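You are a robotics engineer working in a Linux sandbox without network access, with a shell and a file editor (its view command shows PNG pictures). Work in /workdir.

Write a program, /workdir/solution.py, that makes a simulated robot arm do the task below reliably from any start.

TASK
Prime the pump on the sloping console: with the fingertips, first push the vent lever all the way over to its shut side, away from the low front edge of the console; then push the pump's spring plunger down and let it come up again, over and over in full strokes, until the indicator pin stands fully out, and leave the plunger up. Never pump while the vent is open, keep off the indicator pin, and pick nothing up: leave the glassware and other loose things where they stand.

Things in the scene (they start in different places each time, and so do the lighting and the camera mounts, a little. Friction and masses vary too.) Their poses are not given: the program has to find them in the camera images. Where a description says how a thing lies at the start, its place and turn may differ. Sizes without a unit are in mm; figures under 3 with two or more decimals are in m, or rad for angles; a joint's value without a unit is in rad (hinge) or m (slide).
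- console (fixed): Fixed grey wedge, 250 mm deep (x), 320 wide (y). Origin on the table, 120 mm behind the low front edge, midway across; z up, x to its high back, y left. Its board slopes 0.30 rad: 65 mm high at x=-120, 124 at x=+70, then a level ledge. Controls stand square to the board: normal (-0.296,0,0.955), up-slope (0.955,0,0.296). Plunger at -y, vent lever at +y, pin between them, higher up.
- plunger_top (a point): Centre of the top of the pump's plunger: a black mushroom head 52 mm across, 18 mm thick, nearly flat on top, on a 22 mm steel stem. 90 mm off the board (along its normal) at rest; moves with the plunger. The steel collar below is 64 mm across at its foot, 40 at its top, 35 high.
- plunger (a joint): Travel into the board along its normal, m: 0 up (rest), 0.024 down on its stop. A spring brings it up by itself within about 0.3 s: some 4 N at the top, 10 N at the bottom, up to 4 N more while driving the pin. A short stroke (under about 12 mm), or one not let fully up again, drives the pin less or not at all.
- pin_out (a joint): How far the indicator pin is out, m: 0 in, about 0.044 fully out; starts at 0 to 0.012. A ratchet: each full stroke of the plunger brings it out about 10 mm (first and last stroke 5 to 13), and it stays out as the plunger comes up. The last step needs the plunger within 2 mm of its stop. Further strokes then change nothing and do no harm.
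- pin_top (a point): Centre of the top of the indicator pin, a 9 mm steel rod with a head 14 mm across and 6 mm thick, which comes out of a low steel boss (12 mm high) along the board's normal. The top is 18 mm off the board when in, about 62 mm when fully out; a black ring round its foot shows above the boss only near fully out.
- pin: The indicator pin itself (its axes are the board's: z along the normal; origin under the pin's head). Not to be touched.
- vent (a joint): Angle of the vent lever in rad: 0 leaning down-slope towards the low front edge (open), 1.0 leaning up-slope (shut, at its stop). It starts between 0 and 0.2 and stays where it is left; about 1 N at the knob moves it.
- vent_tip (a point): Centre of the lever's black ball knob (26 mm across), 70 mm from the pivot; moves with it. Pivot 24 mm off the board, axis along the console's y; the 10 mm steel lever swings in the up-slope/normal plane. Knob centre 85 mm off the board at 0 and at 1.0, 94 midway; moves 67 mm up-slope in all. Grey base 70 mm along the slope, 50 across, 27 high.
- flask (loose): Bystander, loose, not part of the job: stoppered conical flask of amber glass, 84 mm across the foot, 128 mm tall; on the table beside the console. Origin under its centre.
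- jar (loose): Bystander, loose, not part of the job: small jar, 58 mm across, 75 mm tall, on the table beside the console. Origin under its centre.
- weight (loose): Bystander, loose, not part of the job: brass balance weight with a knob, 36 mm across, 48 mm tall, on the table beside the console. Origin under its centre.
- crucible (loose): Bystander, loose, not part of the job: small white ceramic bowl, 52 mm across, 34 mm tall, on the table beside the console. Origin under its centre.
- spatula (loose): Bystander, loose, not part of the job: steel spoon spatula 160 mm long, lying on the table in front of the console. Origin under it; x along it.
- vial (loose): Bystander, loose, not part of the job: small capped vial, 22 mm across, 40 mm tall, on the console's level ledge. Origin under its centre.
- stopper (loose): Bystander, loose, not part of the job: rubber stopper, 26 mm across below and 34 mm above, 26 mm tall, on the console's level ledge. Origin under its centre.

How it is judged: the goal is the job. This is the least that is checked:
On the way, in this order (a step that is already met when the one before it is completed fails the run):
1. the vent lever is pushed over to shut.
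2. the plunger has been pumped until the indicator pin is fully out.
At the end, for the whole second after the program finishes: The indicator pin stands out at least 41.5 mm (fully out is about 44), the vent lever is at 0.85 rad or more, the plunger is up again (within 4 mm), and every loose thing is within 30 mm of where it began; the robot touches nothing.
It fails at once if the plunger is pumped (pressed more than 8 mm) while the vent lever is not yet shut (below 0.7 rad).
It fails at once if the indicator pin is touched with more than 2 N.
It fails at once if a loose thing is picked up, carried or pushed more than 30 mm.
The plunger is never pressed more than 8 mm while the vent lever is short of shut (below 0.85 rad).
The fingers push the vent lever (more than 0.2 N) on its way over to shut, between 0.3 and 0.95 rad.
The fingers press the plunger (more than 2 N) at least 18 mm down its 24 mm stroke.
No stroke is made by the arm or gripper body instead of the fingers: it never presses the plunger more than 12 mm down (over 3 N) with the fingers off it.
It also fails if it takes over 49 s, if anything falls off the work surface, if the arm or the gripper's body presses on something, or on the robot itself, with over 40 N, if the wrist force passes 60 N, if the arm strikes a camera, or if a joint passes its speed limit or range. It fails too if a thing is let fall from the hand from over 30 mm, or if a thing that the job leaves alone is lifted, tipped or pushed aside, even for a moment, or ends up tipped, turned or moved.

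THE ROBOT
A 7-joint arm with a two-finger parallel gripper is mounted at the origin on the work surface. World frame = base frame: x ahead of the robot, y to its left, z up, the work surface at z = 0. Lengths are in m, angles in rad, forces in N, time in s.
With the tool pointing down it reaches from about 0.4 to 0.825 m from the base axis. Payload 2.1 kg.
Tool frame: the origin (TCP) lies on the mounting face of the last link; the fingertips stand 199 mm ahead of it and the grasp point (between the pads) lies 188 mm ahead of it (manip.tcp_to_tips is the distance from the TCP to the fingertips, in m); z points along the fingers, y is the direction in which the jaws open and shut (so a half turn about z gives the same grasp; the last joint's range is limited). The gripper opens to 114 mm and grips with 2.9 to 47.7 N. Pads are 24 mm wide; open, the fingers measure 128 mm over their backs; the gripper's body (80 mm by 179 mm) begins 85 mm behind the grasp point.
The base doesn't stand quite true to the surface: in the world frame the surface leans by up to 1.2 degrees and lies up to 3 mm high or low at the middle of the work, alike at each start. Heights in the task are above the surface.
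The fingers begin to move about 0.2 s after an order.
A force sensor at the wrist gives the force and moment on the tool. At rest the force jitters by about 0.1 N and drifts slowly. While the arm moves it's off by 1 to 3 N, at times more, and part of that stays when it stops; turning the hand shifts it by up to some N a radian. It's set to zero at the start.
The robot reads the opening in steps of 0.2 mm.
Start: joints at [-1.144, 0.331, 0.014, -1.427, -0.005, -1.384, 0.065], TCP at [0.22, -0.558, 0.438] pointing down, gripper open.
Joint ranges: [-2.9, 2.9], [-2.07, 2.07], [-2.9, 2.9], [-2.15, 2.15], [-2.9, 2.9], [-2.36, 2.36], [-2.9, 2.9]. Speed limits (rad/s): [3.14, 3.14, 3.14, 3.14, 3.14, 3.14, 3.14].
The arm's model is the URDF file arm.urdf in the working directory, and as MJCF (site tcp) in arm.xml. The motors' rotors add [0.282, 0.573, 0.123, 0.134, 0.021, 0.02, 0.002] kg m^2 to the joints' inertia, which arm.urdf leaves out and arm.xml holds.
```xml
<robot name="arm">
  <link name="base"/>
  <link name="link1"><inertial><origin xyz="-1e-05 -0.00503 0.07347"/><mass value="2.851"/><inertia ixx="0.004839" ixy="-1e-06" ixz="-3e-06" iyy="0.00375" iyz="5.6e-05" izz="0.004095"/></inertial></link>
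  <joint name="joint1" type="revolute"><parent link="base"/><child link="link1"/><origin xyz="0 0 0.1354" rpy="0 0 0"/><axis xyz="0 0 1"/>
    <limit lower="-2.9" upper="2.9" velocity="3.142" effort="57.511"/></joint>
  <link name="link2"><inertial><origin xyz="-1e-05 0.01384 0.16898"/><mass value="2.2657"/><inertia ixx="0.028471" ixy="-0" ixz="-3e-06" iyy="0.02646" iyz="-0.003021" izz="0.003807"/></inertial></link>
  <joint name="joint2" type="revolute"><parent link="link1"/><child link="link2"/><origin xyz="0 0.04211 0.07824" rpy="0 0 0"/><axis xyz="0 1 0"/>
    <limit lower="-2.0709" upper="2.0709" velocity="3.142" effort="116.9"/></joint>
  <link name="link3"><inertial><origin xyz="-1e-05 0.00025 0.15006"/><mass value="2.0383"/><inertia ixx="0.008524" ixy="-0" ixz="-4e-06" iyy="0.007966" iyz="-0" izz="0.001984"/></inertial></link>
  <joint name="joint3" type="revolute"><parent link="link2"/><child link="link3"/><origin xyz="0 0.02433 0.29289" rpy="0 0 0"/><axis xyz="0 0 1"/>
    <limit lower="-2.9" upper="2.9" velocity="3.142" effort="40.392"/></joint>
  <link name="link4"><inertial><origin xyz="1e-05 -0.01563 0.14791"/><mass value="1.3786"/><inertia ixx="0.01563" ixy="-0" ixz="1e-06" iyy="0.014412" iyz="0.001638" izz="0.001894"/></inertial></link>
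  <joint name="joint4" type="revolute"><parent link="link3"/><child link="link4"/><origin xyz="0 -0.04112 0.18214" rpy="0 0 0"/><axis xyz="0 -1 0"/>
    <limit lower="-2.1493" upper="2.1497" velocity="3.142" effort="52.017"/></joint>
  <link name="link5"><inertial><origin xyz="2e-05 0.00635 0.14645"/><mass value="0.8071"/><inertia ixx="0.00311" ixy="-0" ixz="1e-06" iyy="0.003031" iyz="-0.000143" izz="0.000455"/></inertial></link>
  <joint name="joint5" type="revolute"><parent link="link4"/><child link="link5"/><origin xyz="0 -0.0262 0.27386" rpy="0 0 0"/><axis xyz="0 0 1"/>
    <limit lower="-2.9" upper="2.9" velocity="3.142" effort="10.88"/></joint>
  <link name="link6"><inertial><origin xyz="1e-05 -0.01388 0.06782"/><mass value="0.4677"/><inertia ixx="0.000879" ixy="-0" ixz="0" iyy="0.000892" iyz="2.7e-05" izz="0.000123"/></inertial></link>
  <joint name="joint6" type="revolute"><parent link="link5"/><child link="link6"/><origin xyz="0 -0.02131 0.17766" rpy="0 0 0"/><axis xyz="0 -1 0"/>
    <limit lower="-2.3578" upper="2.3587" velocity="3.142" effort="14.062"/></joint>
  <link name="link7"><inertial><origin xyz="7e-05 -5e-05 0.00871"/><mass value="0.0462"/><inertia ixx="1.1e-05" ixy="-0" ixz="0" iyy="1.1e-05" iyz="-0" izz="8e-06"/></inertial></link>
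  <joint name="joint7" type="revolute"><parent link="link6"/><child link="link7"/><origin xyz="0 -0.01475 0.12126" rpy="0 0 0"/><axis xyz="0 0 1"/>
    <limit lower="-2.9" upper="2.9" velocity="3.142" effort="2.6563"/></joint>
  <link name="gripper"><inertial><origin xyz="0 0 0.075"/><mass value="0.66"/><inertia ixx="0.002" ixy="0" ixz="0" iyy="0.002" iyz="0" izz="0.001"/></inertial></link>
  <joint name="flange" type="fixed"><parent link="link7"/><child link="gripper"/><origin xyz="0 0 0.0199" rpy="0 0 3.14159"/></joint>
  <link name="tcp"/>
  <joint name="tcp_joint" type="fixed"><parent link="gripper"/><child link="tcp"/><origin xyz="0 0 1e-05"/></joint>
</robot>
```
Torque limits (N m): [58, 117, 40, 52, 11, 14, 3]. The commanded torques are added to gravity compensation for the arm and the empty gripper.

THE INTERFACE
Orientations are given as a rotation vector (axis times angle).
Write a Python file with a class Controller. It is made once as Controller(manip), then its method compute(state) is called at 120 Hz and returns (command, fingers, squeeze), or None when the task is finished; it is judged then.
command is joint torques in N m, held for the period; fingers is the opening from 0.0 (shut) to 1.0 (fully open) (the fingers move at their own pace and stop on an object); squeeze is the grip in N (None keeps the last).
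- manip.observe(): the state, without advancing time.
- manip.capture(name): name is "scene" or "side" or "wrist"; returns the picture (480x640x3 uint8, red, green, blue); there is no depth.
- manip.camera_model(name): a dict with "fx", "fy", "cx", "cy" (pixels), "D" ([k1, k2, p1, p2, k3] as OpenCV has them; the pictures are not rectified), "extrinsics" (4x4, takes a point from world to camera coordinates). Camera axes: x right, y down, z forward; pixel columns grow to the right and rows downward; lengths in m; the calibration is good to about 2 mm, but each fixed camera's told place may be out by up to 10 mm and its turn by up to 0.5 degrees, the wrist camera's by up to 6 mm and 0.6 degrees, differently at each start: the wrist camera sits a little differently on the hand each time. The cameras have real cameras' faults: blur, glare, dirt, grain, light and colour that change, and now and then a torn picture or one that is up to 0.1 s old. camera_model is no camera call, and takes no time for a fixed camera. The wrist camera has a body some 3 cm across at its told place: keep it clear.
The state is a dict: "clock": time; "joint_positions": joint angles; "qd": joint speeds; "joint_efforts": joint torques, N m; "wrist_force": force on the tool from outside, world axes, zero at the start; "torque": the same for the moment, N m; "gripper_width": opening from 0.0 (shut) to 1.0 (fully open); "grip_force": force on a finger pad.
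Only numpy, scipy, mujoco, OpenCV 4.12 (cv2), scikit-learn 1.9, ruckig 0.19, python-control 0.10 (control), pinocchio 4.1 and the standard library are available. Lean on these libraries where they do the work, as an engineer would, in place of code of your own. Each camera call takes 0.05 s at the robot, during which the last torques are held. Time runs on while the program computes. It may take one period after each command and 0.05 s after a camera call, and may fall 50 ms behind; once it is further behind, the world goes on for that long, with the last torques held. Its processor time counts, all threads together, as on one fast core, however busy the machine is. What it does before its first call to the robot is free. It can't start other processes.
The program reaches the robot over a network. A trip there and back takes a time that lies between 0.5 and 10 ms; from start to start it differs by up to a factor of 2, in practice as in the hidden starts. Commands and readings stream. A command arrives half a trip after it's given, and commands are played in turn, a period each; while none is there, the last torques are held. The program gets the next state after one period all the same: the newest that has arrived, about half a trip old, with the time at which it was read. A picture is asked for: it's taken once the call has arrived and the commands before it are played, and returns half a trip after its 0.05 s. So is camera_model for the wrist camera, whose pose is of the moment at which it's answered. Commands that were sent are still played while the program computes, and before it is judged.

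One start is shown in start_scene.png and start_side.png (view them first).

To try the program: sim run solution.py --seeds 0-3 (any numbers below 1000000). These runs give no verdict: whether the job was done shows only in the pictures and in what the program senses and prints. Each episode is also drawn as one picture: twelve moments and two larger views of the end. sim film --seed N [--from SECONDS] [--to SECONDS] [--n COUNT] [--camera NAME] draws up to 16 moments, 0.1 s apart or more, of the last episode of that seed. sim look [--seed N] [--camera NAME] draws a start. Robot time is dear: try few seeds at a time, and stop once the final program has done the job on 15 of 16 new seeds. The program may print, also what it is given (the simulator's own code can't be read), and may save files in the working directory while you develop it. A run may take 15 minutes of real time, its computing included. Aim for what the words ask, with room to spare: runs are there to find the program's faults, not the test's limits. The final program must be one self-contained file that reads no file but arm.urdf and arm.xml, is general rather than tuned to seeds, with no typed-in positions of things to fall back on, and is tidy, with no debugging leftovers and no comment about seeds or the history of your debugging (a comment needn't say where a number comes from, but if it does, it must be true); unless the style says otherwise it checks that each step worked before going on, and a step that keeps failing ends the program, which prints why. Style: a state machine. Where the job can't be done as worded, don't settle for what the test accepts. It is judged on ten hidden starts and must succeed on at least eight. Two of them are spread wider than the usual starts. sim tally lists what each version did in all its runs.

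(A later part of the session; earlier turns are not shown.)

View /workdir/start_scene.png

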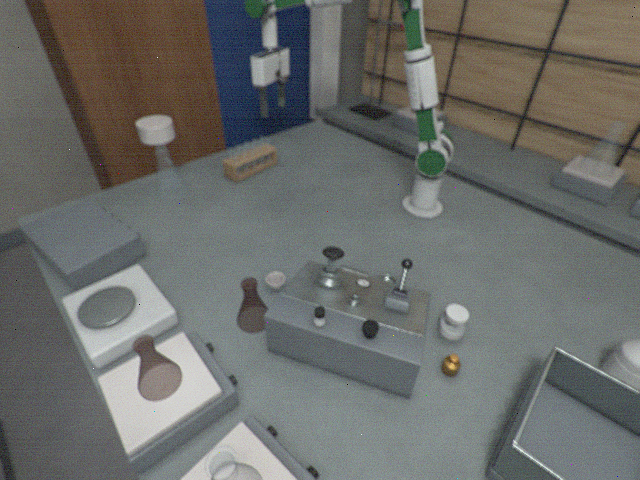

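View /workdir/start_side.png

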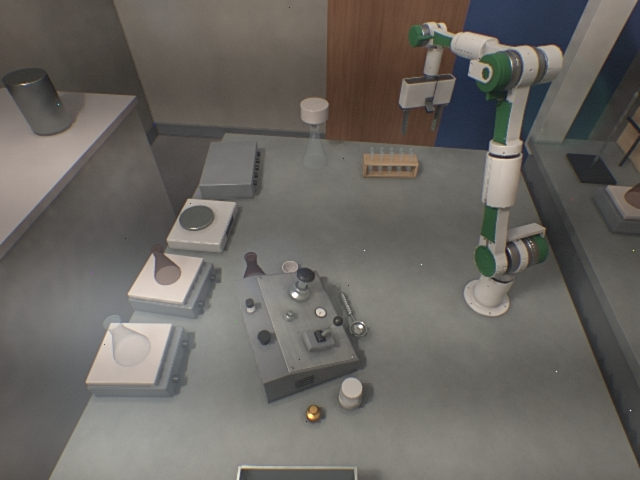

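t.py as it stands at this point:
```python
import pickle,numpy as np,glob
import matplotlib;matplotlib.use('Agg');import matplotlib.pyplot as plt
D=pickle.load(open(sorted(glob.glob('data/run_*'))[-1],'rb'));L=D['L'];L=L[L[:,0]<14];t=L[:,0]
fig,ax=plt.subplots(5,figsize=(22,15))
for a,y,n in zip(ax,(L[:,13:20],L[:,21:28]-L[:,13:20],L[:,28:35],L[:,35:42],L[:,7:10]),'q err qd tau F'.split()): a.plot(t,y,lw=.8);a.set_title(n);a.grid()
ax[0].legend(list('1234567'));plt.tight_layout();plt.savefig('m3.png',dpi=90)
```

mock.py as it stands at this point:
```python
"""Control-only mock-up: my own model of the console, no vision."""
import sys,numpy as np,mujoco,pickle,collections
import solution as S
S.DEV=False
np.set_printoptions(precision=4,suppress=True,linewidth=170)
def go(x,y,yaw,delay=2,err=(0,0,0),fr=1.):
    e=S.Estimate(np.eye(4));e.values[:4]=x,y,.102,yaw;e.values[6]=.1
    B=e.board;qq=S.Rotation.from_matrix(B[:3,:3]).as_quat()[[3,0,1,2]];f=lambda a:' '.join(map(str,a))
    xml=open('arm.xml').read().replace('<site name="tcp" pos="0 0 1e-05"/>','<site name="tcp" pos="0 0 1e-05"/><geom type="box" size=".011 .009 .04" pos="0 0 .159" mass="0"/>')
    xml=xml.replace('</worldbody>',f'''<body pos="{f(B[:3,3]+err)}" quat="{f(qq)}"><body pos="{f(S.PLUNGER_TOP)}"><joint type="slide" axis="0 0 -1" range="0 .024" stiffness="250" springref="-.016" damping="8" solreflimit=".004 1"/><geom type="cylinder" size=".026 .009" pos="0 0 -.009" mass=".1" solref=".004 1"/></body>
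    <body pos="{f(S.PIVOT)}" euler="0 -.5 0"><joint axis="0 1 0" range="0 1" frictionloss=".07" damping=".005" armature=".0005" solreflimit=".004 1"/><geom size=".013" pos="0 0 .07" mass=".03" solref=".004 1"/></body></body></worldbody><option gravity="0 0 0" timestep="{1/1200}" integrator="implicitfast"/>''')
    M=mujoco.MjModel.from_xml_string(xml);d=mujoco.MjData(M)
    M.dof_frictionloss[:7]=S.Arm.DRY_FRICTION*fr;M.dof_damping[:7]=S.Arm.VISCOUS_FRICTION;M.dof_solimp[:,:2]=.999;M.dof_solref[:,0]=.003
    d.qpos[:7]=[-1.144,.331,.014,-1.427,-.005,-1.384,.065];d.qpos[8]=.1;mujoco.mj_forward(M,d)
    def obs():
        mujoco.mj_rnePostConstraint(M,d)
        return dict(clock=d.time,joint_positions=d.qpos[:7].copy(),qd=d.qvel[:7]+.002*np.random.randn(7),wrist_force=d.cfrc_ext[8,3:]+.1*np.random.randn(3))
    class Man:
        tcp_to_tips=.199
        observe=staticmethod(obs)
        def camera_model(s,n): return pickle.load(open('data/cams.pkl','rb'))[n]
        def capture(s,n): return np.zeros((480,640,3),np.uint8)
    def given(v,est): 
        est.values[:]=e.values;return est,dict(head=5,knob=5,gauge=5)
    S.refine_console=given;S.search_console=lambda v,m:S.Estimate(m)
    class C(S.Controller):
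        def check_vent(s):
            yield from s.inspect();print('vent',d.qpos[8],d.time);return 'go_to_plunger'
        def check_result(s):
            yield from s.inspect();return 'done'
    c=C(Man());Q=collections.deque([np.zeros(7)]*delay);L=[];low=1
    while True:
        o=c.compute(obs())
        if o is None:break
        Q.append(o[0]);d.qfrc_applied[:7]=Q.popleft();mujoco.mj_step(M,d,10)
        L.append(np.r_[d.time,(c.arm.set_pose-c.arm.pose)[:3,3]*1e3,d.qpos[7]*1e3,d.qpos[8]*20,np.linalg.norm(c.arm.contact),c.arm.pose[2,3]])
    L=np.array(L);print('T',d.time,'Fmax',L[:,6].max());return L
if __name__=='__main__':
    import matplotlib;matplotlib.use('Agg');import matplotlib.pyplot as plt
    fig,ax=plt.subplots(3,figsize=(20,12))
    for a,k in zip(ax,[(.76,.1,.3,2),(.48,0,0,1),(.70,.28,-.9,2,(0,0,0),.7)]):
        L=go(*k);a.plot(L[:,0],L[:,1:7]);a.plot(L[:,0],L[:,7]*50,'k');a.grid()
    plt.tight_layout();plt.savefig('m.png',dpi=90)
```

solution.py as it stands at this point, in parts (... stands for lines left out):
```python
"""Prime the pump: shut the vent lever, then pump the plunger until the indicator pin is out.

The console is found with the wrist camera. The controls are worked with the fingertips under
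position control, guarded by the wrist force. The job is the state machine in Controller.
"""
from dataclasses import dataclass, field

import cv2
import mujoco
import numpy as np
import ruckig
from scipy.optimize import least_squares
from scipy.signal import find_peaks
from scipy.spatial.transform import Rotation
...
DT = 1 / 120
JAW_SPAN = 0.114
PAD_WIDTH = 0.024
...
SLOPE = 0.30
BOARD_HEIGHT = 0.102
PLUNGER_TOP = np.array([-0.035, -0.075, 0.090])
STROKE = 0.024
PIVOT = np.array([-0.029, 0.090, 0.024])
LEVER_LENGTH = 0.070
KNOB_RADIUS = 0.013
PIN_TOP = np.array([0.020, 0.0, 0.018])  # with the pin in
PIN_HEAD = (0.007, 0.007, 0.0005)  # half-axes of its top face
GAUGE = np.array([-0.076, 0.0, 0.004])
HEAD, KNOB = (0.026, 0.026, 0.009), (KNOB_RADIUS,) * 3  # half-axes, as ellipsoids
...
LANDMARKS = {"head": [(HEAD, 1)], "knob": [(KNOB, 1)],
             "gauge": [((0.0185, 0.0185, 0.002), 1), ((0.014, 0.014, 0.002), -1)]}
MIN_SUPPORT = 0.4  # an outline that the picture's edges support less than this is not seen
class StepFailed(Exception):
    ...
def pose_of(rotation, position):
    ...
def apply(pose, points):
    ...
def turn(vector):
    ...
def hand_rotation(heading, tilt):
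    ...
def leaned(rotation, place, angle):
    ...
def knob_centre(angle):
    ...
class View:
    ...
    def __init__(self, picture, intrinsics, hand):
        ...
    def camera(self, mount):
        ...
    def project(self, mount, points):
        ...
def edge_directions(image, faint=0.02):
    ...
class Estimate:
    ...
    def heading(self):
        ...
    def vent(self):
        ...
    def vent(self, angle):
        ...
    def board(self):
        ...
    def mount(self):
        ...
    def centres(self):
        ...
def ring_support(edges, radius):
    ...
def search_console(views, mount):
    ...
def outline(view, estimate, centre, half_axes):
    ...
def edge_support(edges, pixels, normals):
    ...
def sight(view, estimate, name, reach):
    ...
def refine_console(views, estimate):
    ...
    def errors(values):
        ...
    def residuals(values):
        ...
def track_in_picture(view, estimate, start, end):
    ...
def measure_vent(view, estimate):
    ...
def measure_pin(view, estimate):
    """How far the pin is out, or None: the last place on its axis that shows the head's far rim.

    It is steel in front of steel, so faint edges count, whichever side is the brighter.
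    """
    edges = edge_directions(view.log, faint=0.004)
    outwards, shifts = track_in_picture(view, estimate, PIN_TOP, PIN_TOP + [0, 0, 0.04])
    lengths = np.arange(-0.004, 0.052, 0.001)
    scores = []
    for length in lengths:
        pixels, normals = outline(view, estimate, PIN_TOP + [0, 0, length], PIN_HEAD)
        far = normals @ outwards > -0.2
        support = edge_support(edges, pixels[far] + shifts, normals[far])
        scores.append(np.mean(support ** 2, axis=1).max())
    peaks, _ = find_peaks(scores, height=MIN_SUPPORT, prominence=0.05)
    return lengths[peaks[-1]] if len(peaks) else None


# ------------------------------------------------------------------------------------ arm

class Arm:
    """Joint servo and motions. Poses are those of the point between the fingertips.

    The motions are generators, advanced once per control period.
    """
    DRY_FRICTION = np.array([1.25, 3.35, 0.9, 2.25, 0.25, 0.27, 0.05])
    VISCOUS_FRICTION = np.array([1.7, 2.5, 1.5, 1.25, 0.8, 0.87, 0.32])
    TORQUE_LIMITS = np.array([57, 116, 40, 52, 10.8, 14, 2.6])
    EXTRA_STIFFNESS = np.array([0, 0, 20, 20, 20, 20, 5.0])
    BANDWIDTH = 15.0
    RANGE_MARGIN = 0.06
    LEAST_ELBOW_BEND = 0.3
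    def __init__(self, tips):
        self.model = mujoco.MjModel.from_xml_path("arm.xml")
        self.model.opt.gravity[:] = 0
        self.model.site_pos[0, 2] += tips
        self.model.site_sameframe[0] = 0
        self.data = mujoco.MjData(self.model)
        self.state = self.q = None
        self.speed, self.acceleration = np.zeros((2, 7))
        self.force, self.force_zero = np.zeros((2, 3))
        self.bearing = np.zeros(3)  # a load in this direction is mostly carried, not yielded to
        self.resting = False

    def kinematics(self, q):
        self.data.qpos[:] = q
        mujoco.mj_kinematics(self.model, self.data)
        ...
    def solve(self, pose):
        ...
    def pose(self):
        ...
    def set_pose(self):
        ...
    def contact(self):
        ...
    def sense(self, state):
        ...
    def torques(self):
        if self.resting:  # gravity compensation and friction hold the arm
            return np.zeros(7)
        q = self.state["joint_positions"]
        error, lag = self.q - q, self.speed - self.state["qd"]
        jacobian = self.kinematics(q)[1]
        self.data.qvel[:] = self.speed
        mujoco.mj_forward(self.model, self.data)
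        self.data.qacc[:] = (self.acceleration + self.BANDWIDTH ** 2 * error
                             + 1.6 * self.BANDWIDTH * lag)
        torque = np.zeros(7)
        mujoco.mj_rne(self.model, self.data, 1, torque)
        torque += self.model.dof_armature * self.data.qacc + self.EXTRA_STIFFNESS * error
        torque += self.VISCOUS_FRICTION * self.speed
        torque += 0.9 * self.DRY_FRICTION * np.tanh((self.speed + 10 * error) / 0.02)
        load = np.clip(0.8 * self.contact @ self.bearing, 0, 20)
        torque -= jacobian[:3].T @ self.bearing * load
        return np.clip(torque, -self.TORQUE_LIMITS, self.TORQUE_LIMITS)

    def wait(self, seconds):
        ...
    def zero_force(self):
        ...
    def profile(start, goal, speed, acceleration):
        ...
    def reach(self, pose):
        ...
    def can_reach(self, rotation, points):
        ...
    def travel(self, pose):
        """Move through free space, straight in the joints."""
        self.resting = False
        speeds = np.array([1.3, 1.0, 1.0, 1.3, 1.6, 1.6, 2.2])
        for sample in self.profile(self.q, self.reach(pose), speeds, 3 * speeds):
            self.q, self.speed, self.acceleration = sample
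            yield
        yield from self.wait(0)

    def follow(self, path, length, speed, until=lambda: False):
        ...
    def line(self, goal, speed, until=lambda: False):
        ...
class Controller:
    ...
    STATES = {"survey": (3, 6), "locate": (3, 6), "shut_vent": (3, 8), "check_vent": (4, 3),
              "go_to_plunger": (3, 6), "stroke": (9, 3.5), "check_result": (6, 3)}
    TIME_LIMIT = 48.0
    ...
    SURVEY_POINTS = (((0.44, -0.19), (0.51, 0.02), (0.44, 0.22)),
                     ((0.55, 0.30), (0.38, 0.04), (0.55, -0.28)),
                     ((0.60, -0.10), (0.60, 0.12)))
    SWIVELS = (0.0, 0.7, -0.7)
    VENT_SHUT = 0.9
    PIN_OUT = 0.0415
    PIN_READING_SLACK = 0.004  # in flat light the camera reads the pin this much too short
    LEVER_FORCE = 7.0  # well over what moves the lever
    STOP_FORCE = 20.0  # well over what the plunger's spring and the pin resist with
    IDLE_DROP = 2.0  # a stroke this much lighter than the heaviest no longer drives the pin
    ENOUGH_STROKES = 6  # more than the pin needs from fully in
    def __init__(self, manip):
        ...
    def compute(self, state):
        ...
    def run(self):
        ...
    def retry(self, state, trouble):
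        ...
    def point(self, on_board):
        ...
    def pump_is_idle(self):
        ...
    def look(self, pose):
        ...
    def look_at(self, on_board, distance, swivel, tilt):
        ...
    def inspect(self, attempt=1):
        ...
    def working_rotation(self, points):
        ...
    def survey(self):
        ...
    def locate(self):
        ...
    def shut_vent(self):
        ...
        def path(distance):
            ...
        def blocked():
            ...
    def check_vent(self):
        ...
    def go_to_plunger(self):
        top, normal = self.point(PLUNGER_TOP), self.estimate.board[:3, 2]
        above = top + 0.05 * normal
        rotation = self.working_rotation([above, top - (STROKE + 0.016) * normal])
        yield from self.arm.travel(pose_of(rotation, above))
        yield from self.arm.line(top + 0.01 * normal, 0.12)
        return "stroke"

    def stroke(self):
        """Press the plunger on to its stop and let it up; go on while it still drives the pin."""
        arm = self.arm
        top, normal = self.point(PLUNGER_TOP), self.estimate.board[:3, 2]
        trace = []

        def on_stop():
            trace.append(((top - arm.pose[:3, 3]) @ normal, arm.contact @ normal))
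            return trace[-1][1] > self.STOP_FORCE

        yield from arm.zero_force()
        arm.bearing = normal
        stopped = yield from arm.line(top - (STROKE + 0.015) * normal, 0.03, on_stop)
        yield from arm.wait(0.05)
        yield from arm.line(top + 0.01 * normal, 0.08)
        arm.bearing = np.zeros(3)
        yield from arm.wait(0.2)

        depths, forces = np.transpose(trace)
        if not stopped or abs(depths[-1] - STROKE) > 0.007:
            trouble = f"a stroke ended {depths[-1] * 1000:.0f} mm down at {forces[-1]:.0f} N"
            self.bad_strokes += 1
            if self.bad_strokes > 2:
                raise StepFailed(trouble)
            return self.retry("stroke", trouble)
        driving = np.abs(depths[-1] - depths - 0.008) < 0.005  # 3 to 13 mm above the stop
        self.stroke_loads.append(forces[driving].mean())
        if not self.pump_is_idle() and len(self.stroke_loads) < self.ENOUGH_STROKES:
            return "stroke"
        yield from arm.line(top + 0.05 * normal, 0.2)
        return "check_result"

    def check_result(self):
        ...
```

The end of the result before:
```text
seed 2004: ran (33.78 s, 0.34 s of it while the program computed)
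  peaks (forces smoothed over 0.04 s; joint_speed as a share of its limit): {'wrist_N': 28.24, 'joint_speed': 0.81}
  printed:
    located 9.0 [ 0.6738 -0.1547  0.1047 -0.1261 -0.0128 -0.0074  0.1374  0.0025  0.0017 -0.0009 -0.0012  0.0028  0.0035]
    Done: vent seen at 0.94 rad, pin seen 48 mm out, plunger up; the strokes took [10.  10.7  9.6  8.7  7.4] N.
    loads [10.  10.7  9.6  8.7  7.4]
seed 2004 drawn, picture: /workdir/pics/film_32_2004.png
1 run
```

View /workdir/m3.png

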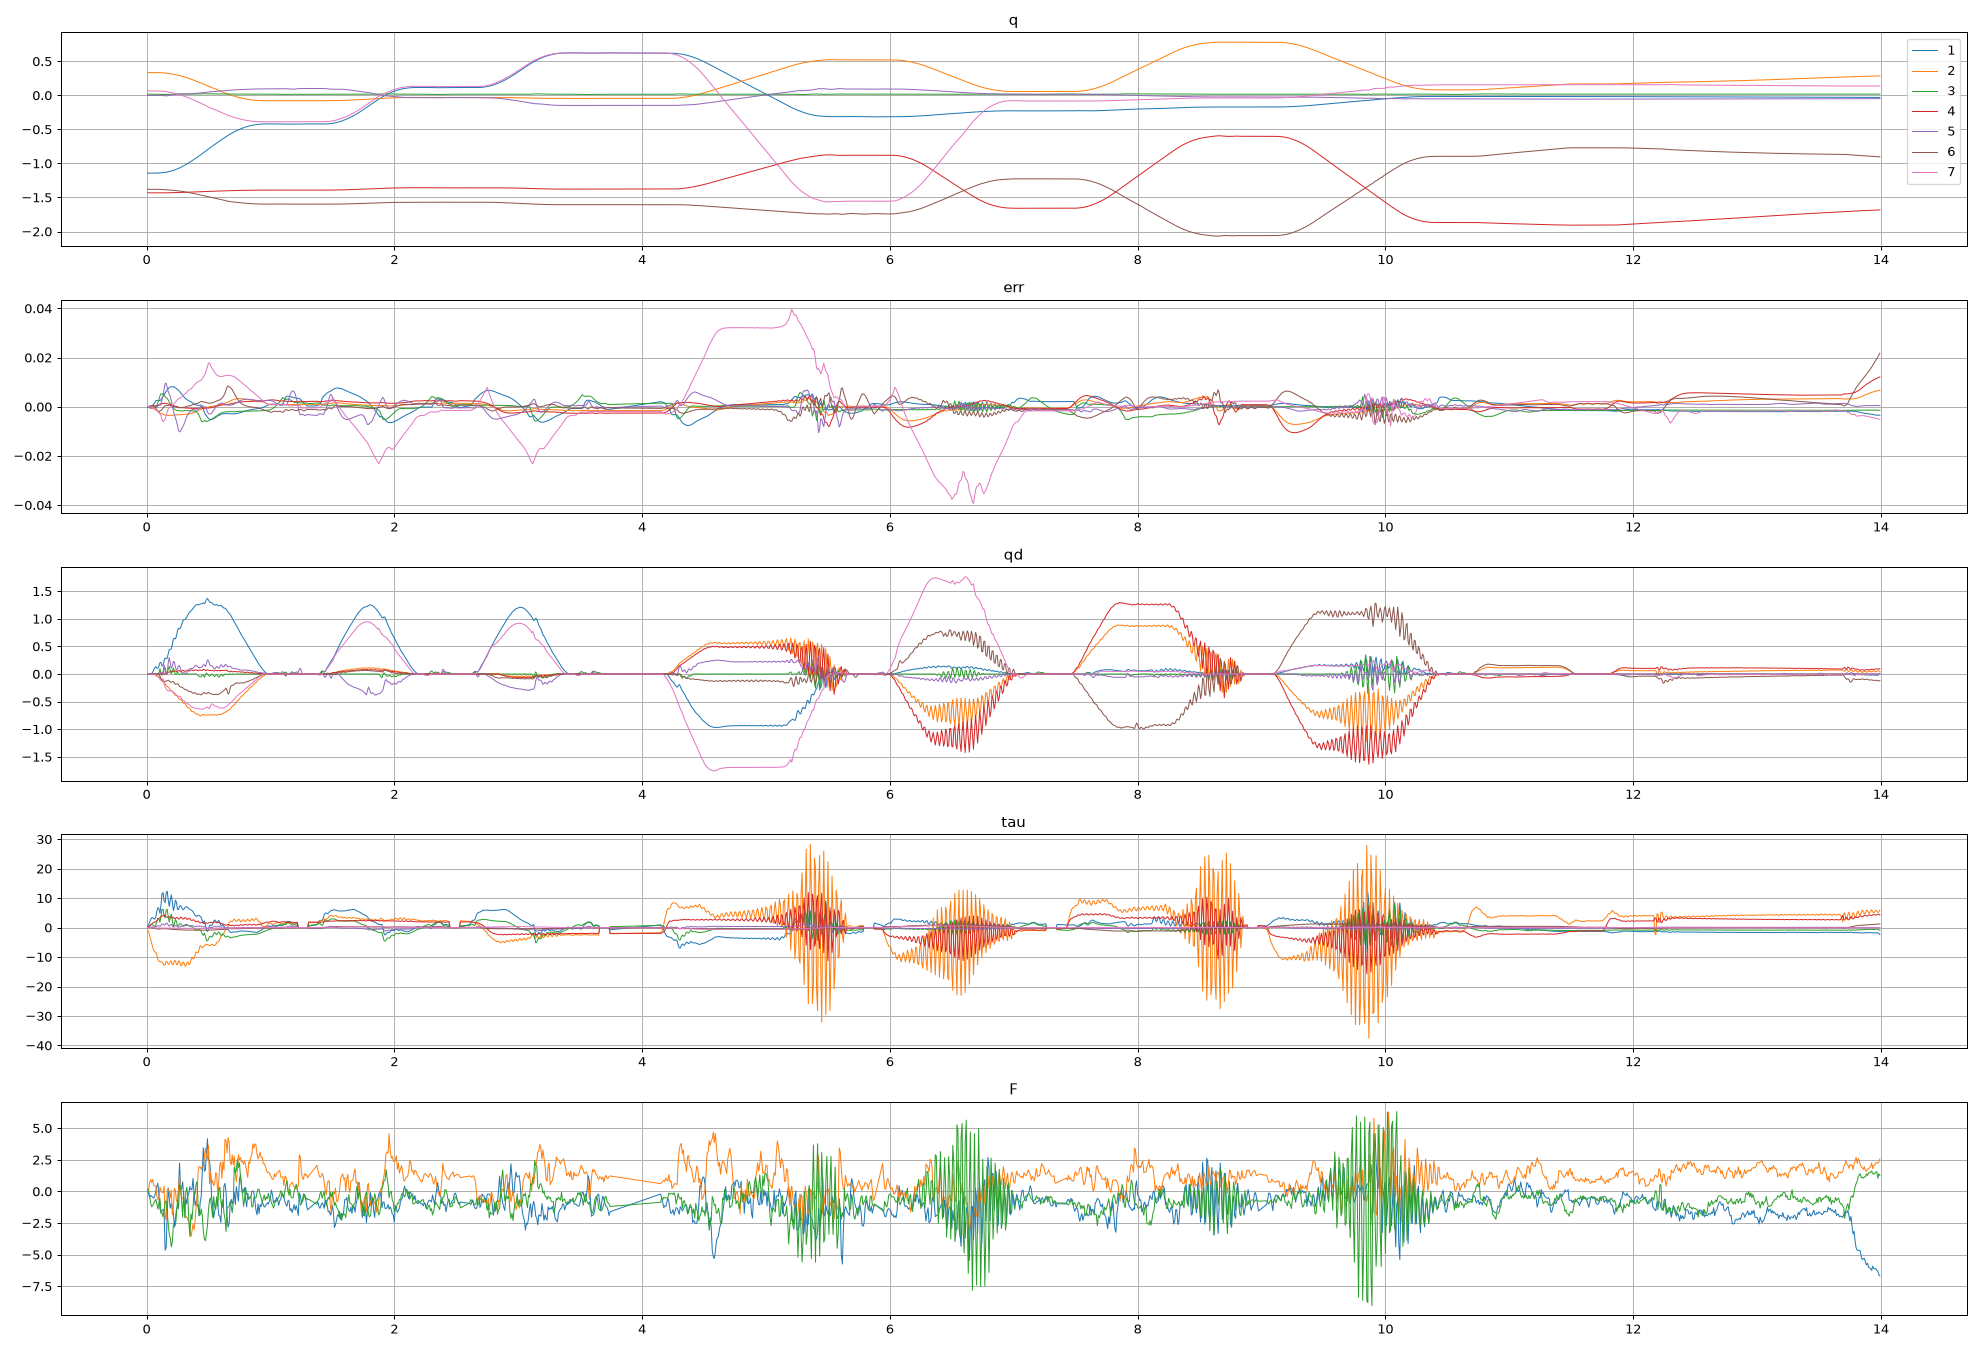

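```bash
cd /workdir; cat > t.py <<'E'
import pickle,numpy as np,glob,mujoco
from scipy import signal as sg
np.set_printoptions(precision=3,suppress=True,linewidth=170)
fs=sorted(glob.glob('data/run_*'))
for f in fs:
    L=pickle.load(open(f,'rb'))['L'];q=L[:,13:20];d=np.diff(q,4,axis=0);ok=np.abs(np.diff(L[:,0],2))<.004;ok=ok[:-2]&ok[1:-1]&ok[2:]
    print(np.percentile(np.abs(d[ok]),99.5,axis=0)*1e3)
t=L[:,0];print(np.unique(np.round(np.diff(t)*1e3,1),return_counts=True))
M=mujoco.MjModel.from_xml_path('arm.xml');D=mujoco.MjData(M)
for a,b in ((4.8,5.2),(5.2,5.55),(6.2,6.8),(8.3,8.7),(9.4,10.1)):
    m=(t>a)&(t<b);n=np.arange(m.sum());w=np.hanning(len(n))[:,None];F=np.arange(10,50,.1)
    A=lambda x,f:(np.exp(-2j*np.pi*f*n/120)@(sg.detrend(x[m],axis=0)*w))/w.sum()*2
    f=F[np.argmax([abs(A(L[:,35:42],f)[1]) for f in F])];tau,qd,q,ef=[A(L[:,i:i+7],f) for i in(35,28,13,42)];j=[1,3,5];om=2*np.pi*f
    print('f %.1f'%f,'|tau|',abs(tau[j]),'|qd|',abs(qd[j]),'ph qd/tau',np.degrees(np.angle(qd/tau))[j],'qd/(jwq)',abs(qd/q/om)[j],np.degrees(np.angle(qd/q/1j))[j],'eff/tau',abs(ef/tau)[j],np.degrees(np.angle(ef/tau))[j])
    D.qpos[:]=L[m,13:20].mean(0);mujoco.mj_forward(M,D);H=np.zeros((7,7))
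    for i in range(7): mujoco.mj_mulM(M,D,H[i],np.eye(7)[i])
    print('   Z/ω',(ef/qd/1j/om)[j],'M',H[1,1].round(2),H[1,3].round(2),H[3,3].round(2))
E
python t.py
```

```text
[0.978 0.186 1.144 0.404 1.471 0.944 1.871]
[0.666 0.142 0.899 0.358 1.128 0.839 1.856]
[1.064 0.188 1.137 0.383 1.45  0.624 1.699]
[1.075 0.317 1.573 0.706 1.952 1.723 2.748]
[1.156 0.365 1.58  0.771 1.873 1.982 2.612]
[1.681 0.296 1.809 0.565 1.169 1.026 1.782]
[0.98  0.194 1.207 0.31  1.196 0.787 2.045]
[ 9.15   4.386 12.961  8.489 15.757 17.031 16.336]
[1.096 0.243 1.392 0.337 1.328 0.969 2.112]
[1.112 0.193 1.276 0.352 1.687 0.874 2.557]
[ 9.633  5.242 17.983 10.681 28.041 21.077 35.091]
(array([  8.3,   8.4,  66.7,  75. , 408.3]), array([2527, 1263,    3,    3,    1]))
f 27.9 |tau| [2.85  0.992 0.042] |qd| [0.038 0.031 0.012] ph qd/tau [ 178.83  -174.98   148.744] qd/(jwq) [5.312 2.18  0.346] [124.283   5.04  -85.661] eff/tau [0.574 0.578 0.632] [120.592 134.553   7.305]
   Z/ω [-0.21 -0.13j  -0.081-0.067j -0.008+0.01j ] M 2.62 -0.62 0.58
f 28.2 |tau| [27.291  9.477  0.392] |qd| [0.337 0.288 0.072] ph qd/tau [ 178.801 -174.772  158.3  ] qd/(jwq) [5.482 2.448 0.28 ] [115.342   9.851 -49.764] eff/tau [0.613 0.652 0.116] [130.861 142.637  98.436]
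   Z/ω [-0.208-0.188j -0.082-0.089j -0.003-0.002j] M 2.75 -0.68 0.57
f 29.1 |tau| [15.216  5.947  0.154] |qd| [0.215 0.213 0.048] ph qd/tau [ 177.83  -173.706  155.794] qd/(jwq) [5.743 5.525 0.387] [ 109.316   52.604 -122.   ] eff/tau [0.724 0.764 0.876] [114.888 120.465  14.99 ]
   Z/ω [-0.249-0.127j -0.106-0.048j -0.01 +0.012j] M 2.45 -0.55 0.62
f 28.3 |tau| [17.643  5.923  0.598] |qd| [0.203 0.185 0.152] ph qd/tau [ 179.299 -176.486  158.88 ] qd/(jwq) [5.359 2.477 1.083] [121.412  -0.193 -81.284] eff/tau [0.586 0.581 0.531] [132.687 134.383  29.912]
   Z/ω [-0.208-0.197j -0.079-0.068j -0.009+0.007j] M 2.88 -0.72 0.53
f 28.1 |tau| [21.925  7.83   0.238] |qd| [0.318 0.247 0.057] ph qd/tau [ 177.978 -170.805  156.372] qd/(jwq) [7.141 2.758 0.236] [ 127.313   49.418 -105.167] eff/tau [0.641 0.696 0.355] [116.506 135.702  14.313]
   Z/ω [-0.22 -0.12j  -0.1  -0.074j -0.005+0.007j] M 2.49 -0.57 0.62
```

```bash
cd /workdir; cat > lin.py <<'E'
import numpy as np,mujoco,itertools
from scipy.linalg import expm
np.set_printoptions(precision=2,suppress=True,linewidth=170)
M=mujoco.MjModel.from_xml_path('arm.xml');D=mujoco.MjData(M);J=M.dof_armature.copy();DT=1/120
VIS=np.array([1.7,2.5,1.5,1.25,.8,.87,.32]);I=np.eye(7);Z=0*I
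def mass(q):
    D.qpos[:]=q;mujoco.mj_forward(M,D);H=np.zeros((7,7))
    for i in range(7): mujoco.mj_mulM(M,D,H[i],I[i])
    return H
def poles(q,delay,w,z,taps,wr=210,beta=.0013,g=1,extra=(0,0,20,20,20,20,5)):
    H=mass(q);Li=np.linalg.inv(H-np.diag(J));K=np.diag(J*wr**2);C=K*beta;Ji=np.diag(1/J);tm=.005
    A=np.block([[Z,Z,I,Z,Z],[Z,Z,Z,I,Z],[-Li@K,Li@K,-Li@C,Li@C,Z],[Ji@K,-Ji@K,Ji@C,-Ji@(C+np.diag(VIS)),Ji],[Z,Z,Z,Z,-I/tm]]);B=np.vstack([Z,Z,Z,Z,I/tm])
    def dz(T):
        E=expm(np.block([[A,B],[np.zeros((7,42))]])*T);return E[:35,:35],E[:35,35:]
    n=int(delay/DT);fr=delay-n*DT;A1,B1=dz(fr);A2,B2=dz(DT-fr)
    nu=n+1;nv=len(taps)-1;N=35+7*(nu+nv);F=np.zeros((N,N));F[:35,:35]=A2@A1
    U=np.zeros((7,N));U[:,:7]=-(H*w*w+np.diag(extra));Kd=H*z*w*g;U[:,21:28]=-Kd*taps[0];v0=35+7*nu
    for k in range(nv):U[:,v0+7*k:v0+7*k+7]=-Kd*taps[k+1]
    def u(k):
        if k==0:return U
        S=np.zeros((7,N));S[:,35+7*(k-1):35+7*k]=I;return S
    F[:35]+=A2@B1@u(n+1)+B2@u(n)
    for k in range(nu):F[35+7*k:42+7*k]=u(k)
    for k in range(nv):F[v0+7*k:v0+7*k+7,(21 if k==0 else v0+7*(k-1)):][:,:7]=I
    e=np.linalg.eigvals(F);e=e[abs(e)>.05];s=np.log(e.astype(complex))/DT;return abs(s.imag)/2/np.pi,-s.real/abs(s)
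Q=[[0,.5,0,-.9,0,-1.7,0],[0,.85,0,-.4,0,-2.1,0],[0,.1,0,-1.9,0,-.8,0],[0,0,0,-1.4,0,-1.6,0]]
if __name__=='__main__':
    for d in (.004,.008,.012,.016,.02,.024):
        f,z=poles(Q[0],d,15,1.6,[1]);print('present, delay',d,'worst mode %.1f Hz zeta %.3f'%(f[z.argmin()],z.min()))
    for w,z_,taps in [(15,1.6,[1]),(10,1.6,[1]),(12,1.6,[.5,.5]),(12,1.6,[1/3]*3),(10,1.6,[1/3]*3),(12,1.6,[.25]*4),(11,1.6,[.25]*4),(10,1.6,[.25]*4),(10,1.8,[.25]*4),(9,1.6,[.25]*4)]:
        lo=1;gm=9
        for q,d,wr in itertools.product(Q,(.004,.01,.016,.022,.028),(170,210,260)):
            f,z=poles(q,d,w,z_,taps,wr);lo=min(lo,z[f<8].min())
            for g in (.5,.75,1,1.25,1.5,2,2.5,3,4):
                if g>=gm:break
                f,z=poles(q,d,w,z_,taps,wr,g=g)
                if z[f>=8].min()<0:gm=g;break
        print(w,z_,len(taps),'slow-mode zeta %.2f'%lo,'fast modes go unstable at gain x',gm)
E
OMP_NUM_THREADS=1 OPENBLAS_NUM_THREADS=1 python lin.py
```

```text
present, delay 0.004 worst mode 37.8 Hz zeta -0.029
present, delay 0.008 worst mode 33.5 Hz zeta -0.051
present, delay 0.012 worst mode 30.4 Hz zeta -0.017
present, delay 0.016 worst mode 27.2 Hz zeta 0.028
present, delay 0.02 worst mode 46.3 Hz zeta 0.060
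present, delay 0.024 worst mode 43.1 Hz zeta 0.009
15 1.6 1 slow-mode zeta 0.14 fast modes go unstable at gain x 0.5
10 1.6 1 slow-mode zeta 0.20 fast modes go unstable at gain x 0.75
12 1.6 2 slow-mode zeta 0.14 fast modes go unstable at gain x 0.75
12 1.6 3 slow-mode zeta 0.09 fast modes go unstable at gain x 1.5
10 1.6 3 slow-mode zeta 0.12 fast modes go unstable at gain x 2
12 1.6 4 slow-mode zeta 0.05 fast modes go unstable at gain x 3
11 1.6 4 slow-mode zeta 0.07 fast modes go unstable at gain x 4
10 1.6 4 slow-mode zeta 0.09 fast modes go unstable at gain x 4
10 1.8 4 slow-mode zeta 0.08 fast modes go unstable at gain x 4
9 1.6 4 slow-mode zeta 0.10 fast modes go unstable at gain x 4
```

```bash
cd /workdir; cat > t.py <<'E'
from lin import *
for w,z_,n,ex in [(15,1.6,1,(0,0,20,20,20,20,5)),(11,1.6,4,(0,0,20,20,20,20,5)),(11,1.6,4,(0,0,10,20,12,20,5)),(11,1.6,4,(0,0,0,10,8,15,3)),(10,1.7,4,(0,0,0,10,8,15,3)),(10,1.7,4,(0,0,10,15,10,15,3)),(12,1.6,4,(0,0,0,10,8,15,3)),(10,1.7,3,(0,0,0,10,8,15,3))]:
    o=[]
    for d in (.006,.012,.018,.024):
        b=(1,0);hf=1
        for q in Q:
            f,z=poles(q,d,w,z_,[1/n]*n,extra=ex);m=f<12;i=z[m].argmin();b=min(b,(z[m][i],f[m][i]));hf=min(hf,z[~m].min())
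        o.append('%.2f@%.1fHz hf %.2f'%(*b,hf))
    print(w,z_,n,ex,o)
E
OMP_NUM_THREADS=1 OPENBLAS_NUM_THREADS=1 python t.py
```

```text
15 1.6 1 (0, 0, 20, 20, 20, 20, 5) ['0.68@4.1Hz hf -0.05', '0.52@5.2Hz hf -0.02', '0.34@5.5Hz hf 0.04', '0.21@5.2Hz hf 0.01']
11 1.6 4 (0, 0, 20, 20, 20, 20, 5) ['0.43@5.7Hz hf 0.10', '0.30@5.5Hz hf 0.10', '0.20@4.9Hz hf 0.12', '0.12@4.6Hz hf 0.11']
11 1.6 4 (0, 0, 10, 20, 12, 20, 5) ['0.46@5.1Hz hf 0.10', '0.33@5.0Hz hf 0.10', '0.22@4.8Hz hf 0.12', '0.14@4.5Hz hf 0.11']
11 1.6 4 (0, 0, 0, 10, 8, 15, 3) ['0.53@5.1Hz hf 0.10', '0.41@4.9Hz hf 0.10', '0.30@4.7Hz hf 0.12', '0.21@4.5Hz hf 0.11']
10 1.7 4 (0, 0, 0, 10, 8, 15, 3) ['0.56@4.9Hz hf 0.10', '0.43@4.8Hz hf 0.10', '0.33@4.6Hz hf 0.12', '0.24@4.4Hz hf 0.11']
10 1.7 4 (0, 0, 10, 15, 10, 15, 3) ['0.56@4.9Hz hf 0.10', '0.43@4.9Hz hf 0.10', '0.33@4.7Hz hf 0.12', '0.24@4.4Hz hf 0.11']
12 1.6 4 (0, 0, 0, 10, 8, 15, 3) ['0.49@5.5Hz hf 0.10', '0.36@5.2Hz hf 0.10', '0.26@4.9Hz hf 0.12', '0.18@4.7Hz hf 0.10']
10 1.7 3 (0, 0, 0, 10, 8, 15, 3) ['0.69@9.9Hz hf 0.19', '0.53@4.6Hz hf 0.14', '0.41@4.5Hz hf 0.11', '0.30@4.4Hz hf 0.09']
```

```bash
cd /workdir; python - <<'E'
s=open('solution.py').read()
def rep(a,b):
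    global s
    assert s.count(a)==1,a
    s=s.replace(a,b)
rep('from dataclasses import','from collections import deque\nfrom dataclasses import')
rep('[0, 0, 20, 20, 20, 20, 5.0]','[0, 0, 10, 15, 10, 15, 3.0]')
rep('BANDWIDTH = 15.0','BANDWIDTH = 11.0')
rep('''        self.resting = False

    def kinematics''','''        self.resting = False
        # The joints are springy and ring at about 30 Hz; a mean over four periods blocks that.
        self.speed_errors = deque(maxlen=4)

    def kinematics''')
rep('''        error, lag = self.q - q, self.speed - self.state["qd"]
''','''        self.speed_errors.append(self.speed - self.state["qd"])
        error, lag = self.q - q, np.mean(self.speed_errors, axis=0)
''')
rep('(STROKE + 0.015) * normal','(STROKE + 0.019) * normal')
rep('(STROKE + 0.016) * normal','(STROKE + 0.02) * normal')
open('solution.py','w').write(s)
E
sed -i 's/\[(.76,.1,.3,2),(.48,0,0,1),(.70,.28,-.9,2,(0,0,0),.7)\]/[(.76,.1,.3,3),(.48,0,0.3,1),(.70,.28,-.9,2,(0,0,0),.85)]/' mock.py; python mock.py
```

View /workdir/m.png

```text
vent 1.0000187536600422 17.11666666665922
T 37.25833333330757 Fmax 25.100445521315304
vent 1.000032769380426 15.391666666660788
T 33.908333333310615 Fmax 24.973359681056227
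vent 1.0000291527893508 14.791666666661333
T 34.15833333331039 Fmax 21.98613681366702
```

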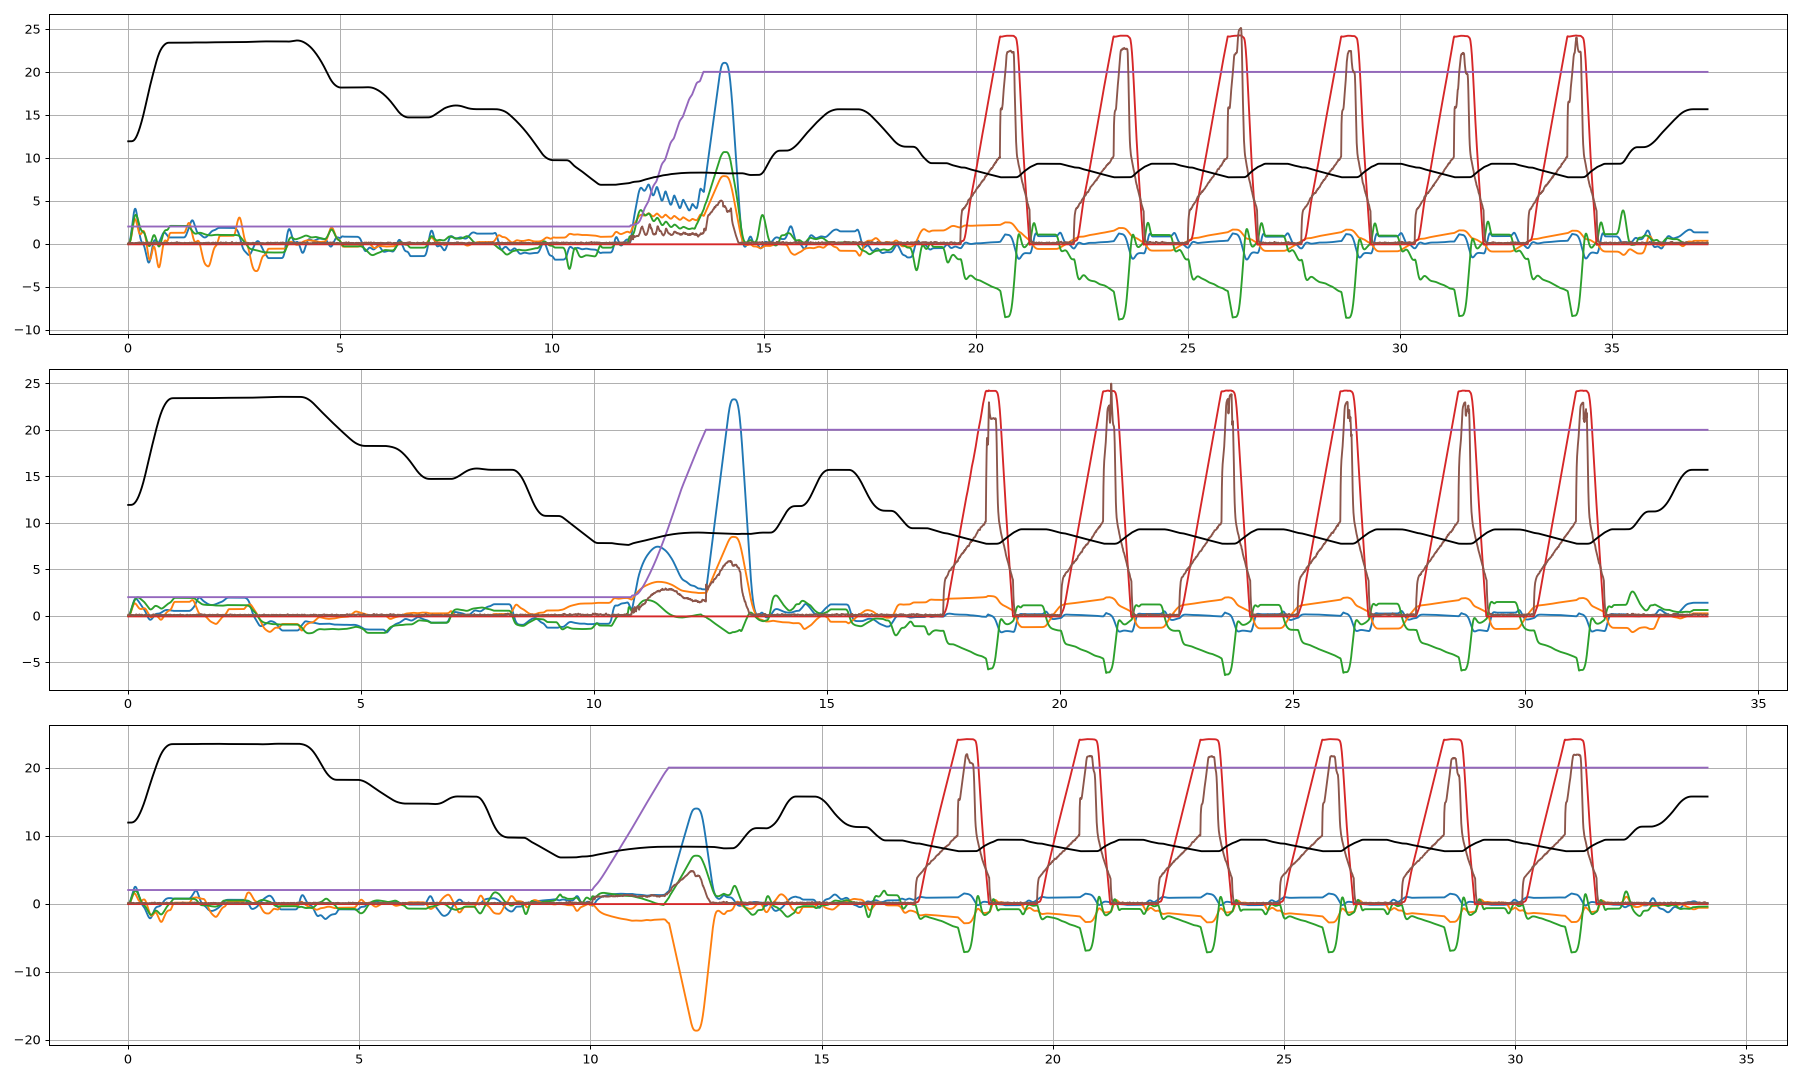

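```bash
cd /workdir; cat solution.py tail.py > dev.py; sim run dev.py --seeds 2004,11,21 | grep -v drawn; cat > t.py <<'E'
import pickle,numpy as np,glob
import matplotlib;matplotlib.use('Agg');import matplotlib.pyplot as plt
np.set_printoptions(precision=2,suppress=True)
fig,ax=plt.subplots(6,figsize=(22,15))
for k,f in enumerate(sorted(glob.glob('data/run_*'))[-3:]):
    L=pickle.load(open(f,'rb'))['L'];t=L[:,0];ax[2*k].plot(t,L[:,35:42],lw=.8);ax[2*k+1].plot(t,np.linalg.norm(L[:,10:13],axis=1),'k',lw=.8);ax[2*k+1].plot(t,(L[:,4:7]-L[:,1:4])*1e3,lw=.8);ax[2*k+1].grid()
    d=np.diff(L[:,13:20],4,axis=0);ok=np.abs(np.diff(t,2))<.004;ok=ok[:-2]&ok[1:-1]&ok[2:];print(np.percentile(np.abs(d[ok]),99.5,axis=0)*1e3)
plt.tight_layout();plt.savefig('m3.png',dpi=90)
E
python t.py
```

View /workdir/m3.png

```text
seed 2004: ran (35.67 s, 0.73 s of it while the program computed)
  peaks (forces smoothed over 0.04 s; joint_speed as a share of its limit): {'wrist_N': 25.22, 'joint_speed': 0.75}
  printed:
    located 9.3 [ 0.674  -0.155   0.1046 -0.1265 -0.0128 -0.0074  0.1372  0.0027  0.0014 -0.0007 -0.0016  0.0032  0.0036]
    Done: vent seen at 0.96 rad, pin seen 46 mm out, plunger up; the strokes took [10.4 10.2 11.   9.2  7.8] N.
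    loads [10.4 10.2 11.   9.2  7.8]
seed 11: ran (31.49 s, 0.52 s of it while the program computed)
  peaks (forces smoothed over 0.04 s; joint_speed as a share of its limit): {'wrist_N': 23.65, 'joint_speed': 0.75}
  printed:
    located 8.8 [ 0.5721 -0.1138  0.1044  0.6677 -0.0081 -0.0103  0.1698 -0.0008 -0.0035 -0.0021  0.0025 -0.0061 -0.0025]
    Done: vent seen at 0.98 rad, pin seen 46 mm out, plunger up; the strokes took [10.3 10.8 10.6  7.5] N.
    loads [10.3 10.8 10.6  7.5]
seed 21: ran (32.6 s, 0.48 s of it while the program computed)
  peaks (forces smoothed over 0.04 s; joint_speed as a share of its limit): {'wrist_N': 21.05, 'joint_speed': 0.74}
  printed:
    located 8.9 [ 0.4927 -0.0355  0.1027 -0.1658 -0.013  -0.0087  0.0556  0.0004  0.0006  0.002  -0.0027 -0.0047 -0.0002]
    Done: vent seen at 1.00 rad, pin seen 45 mm out, plunger up; the strokes took [10.3 10.5 10.8  9.2  7.4] N.
    loads [10.3 10.5 10.8  9.2  7.4]
3 run
[1.04 0.19 1.47 0.36 1.67 0.84 1.94]
[1.2  0.26 1.36 0.33 1.2  0.99 1.62]
[1.02 0.19 1.41 0.38 1.43 0.81 1.54]
```

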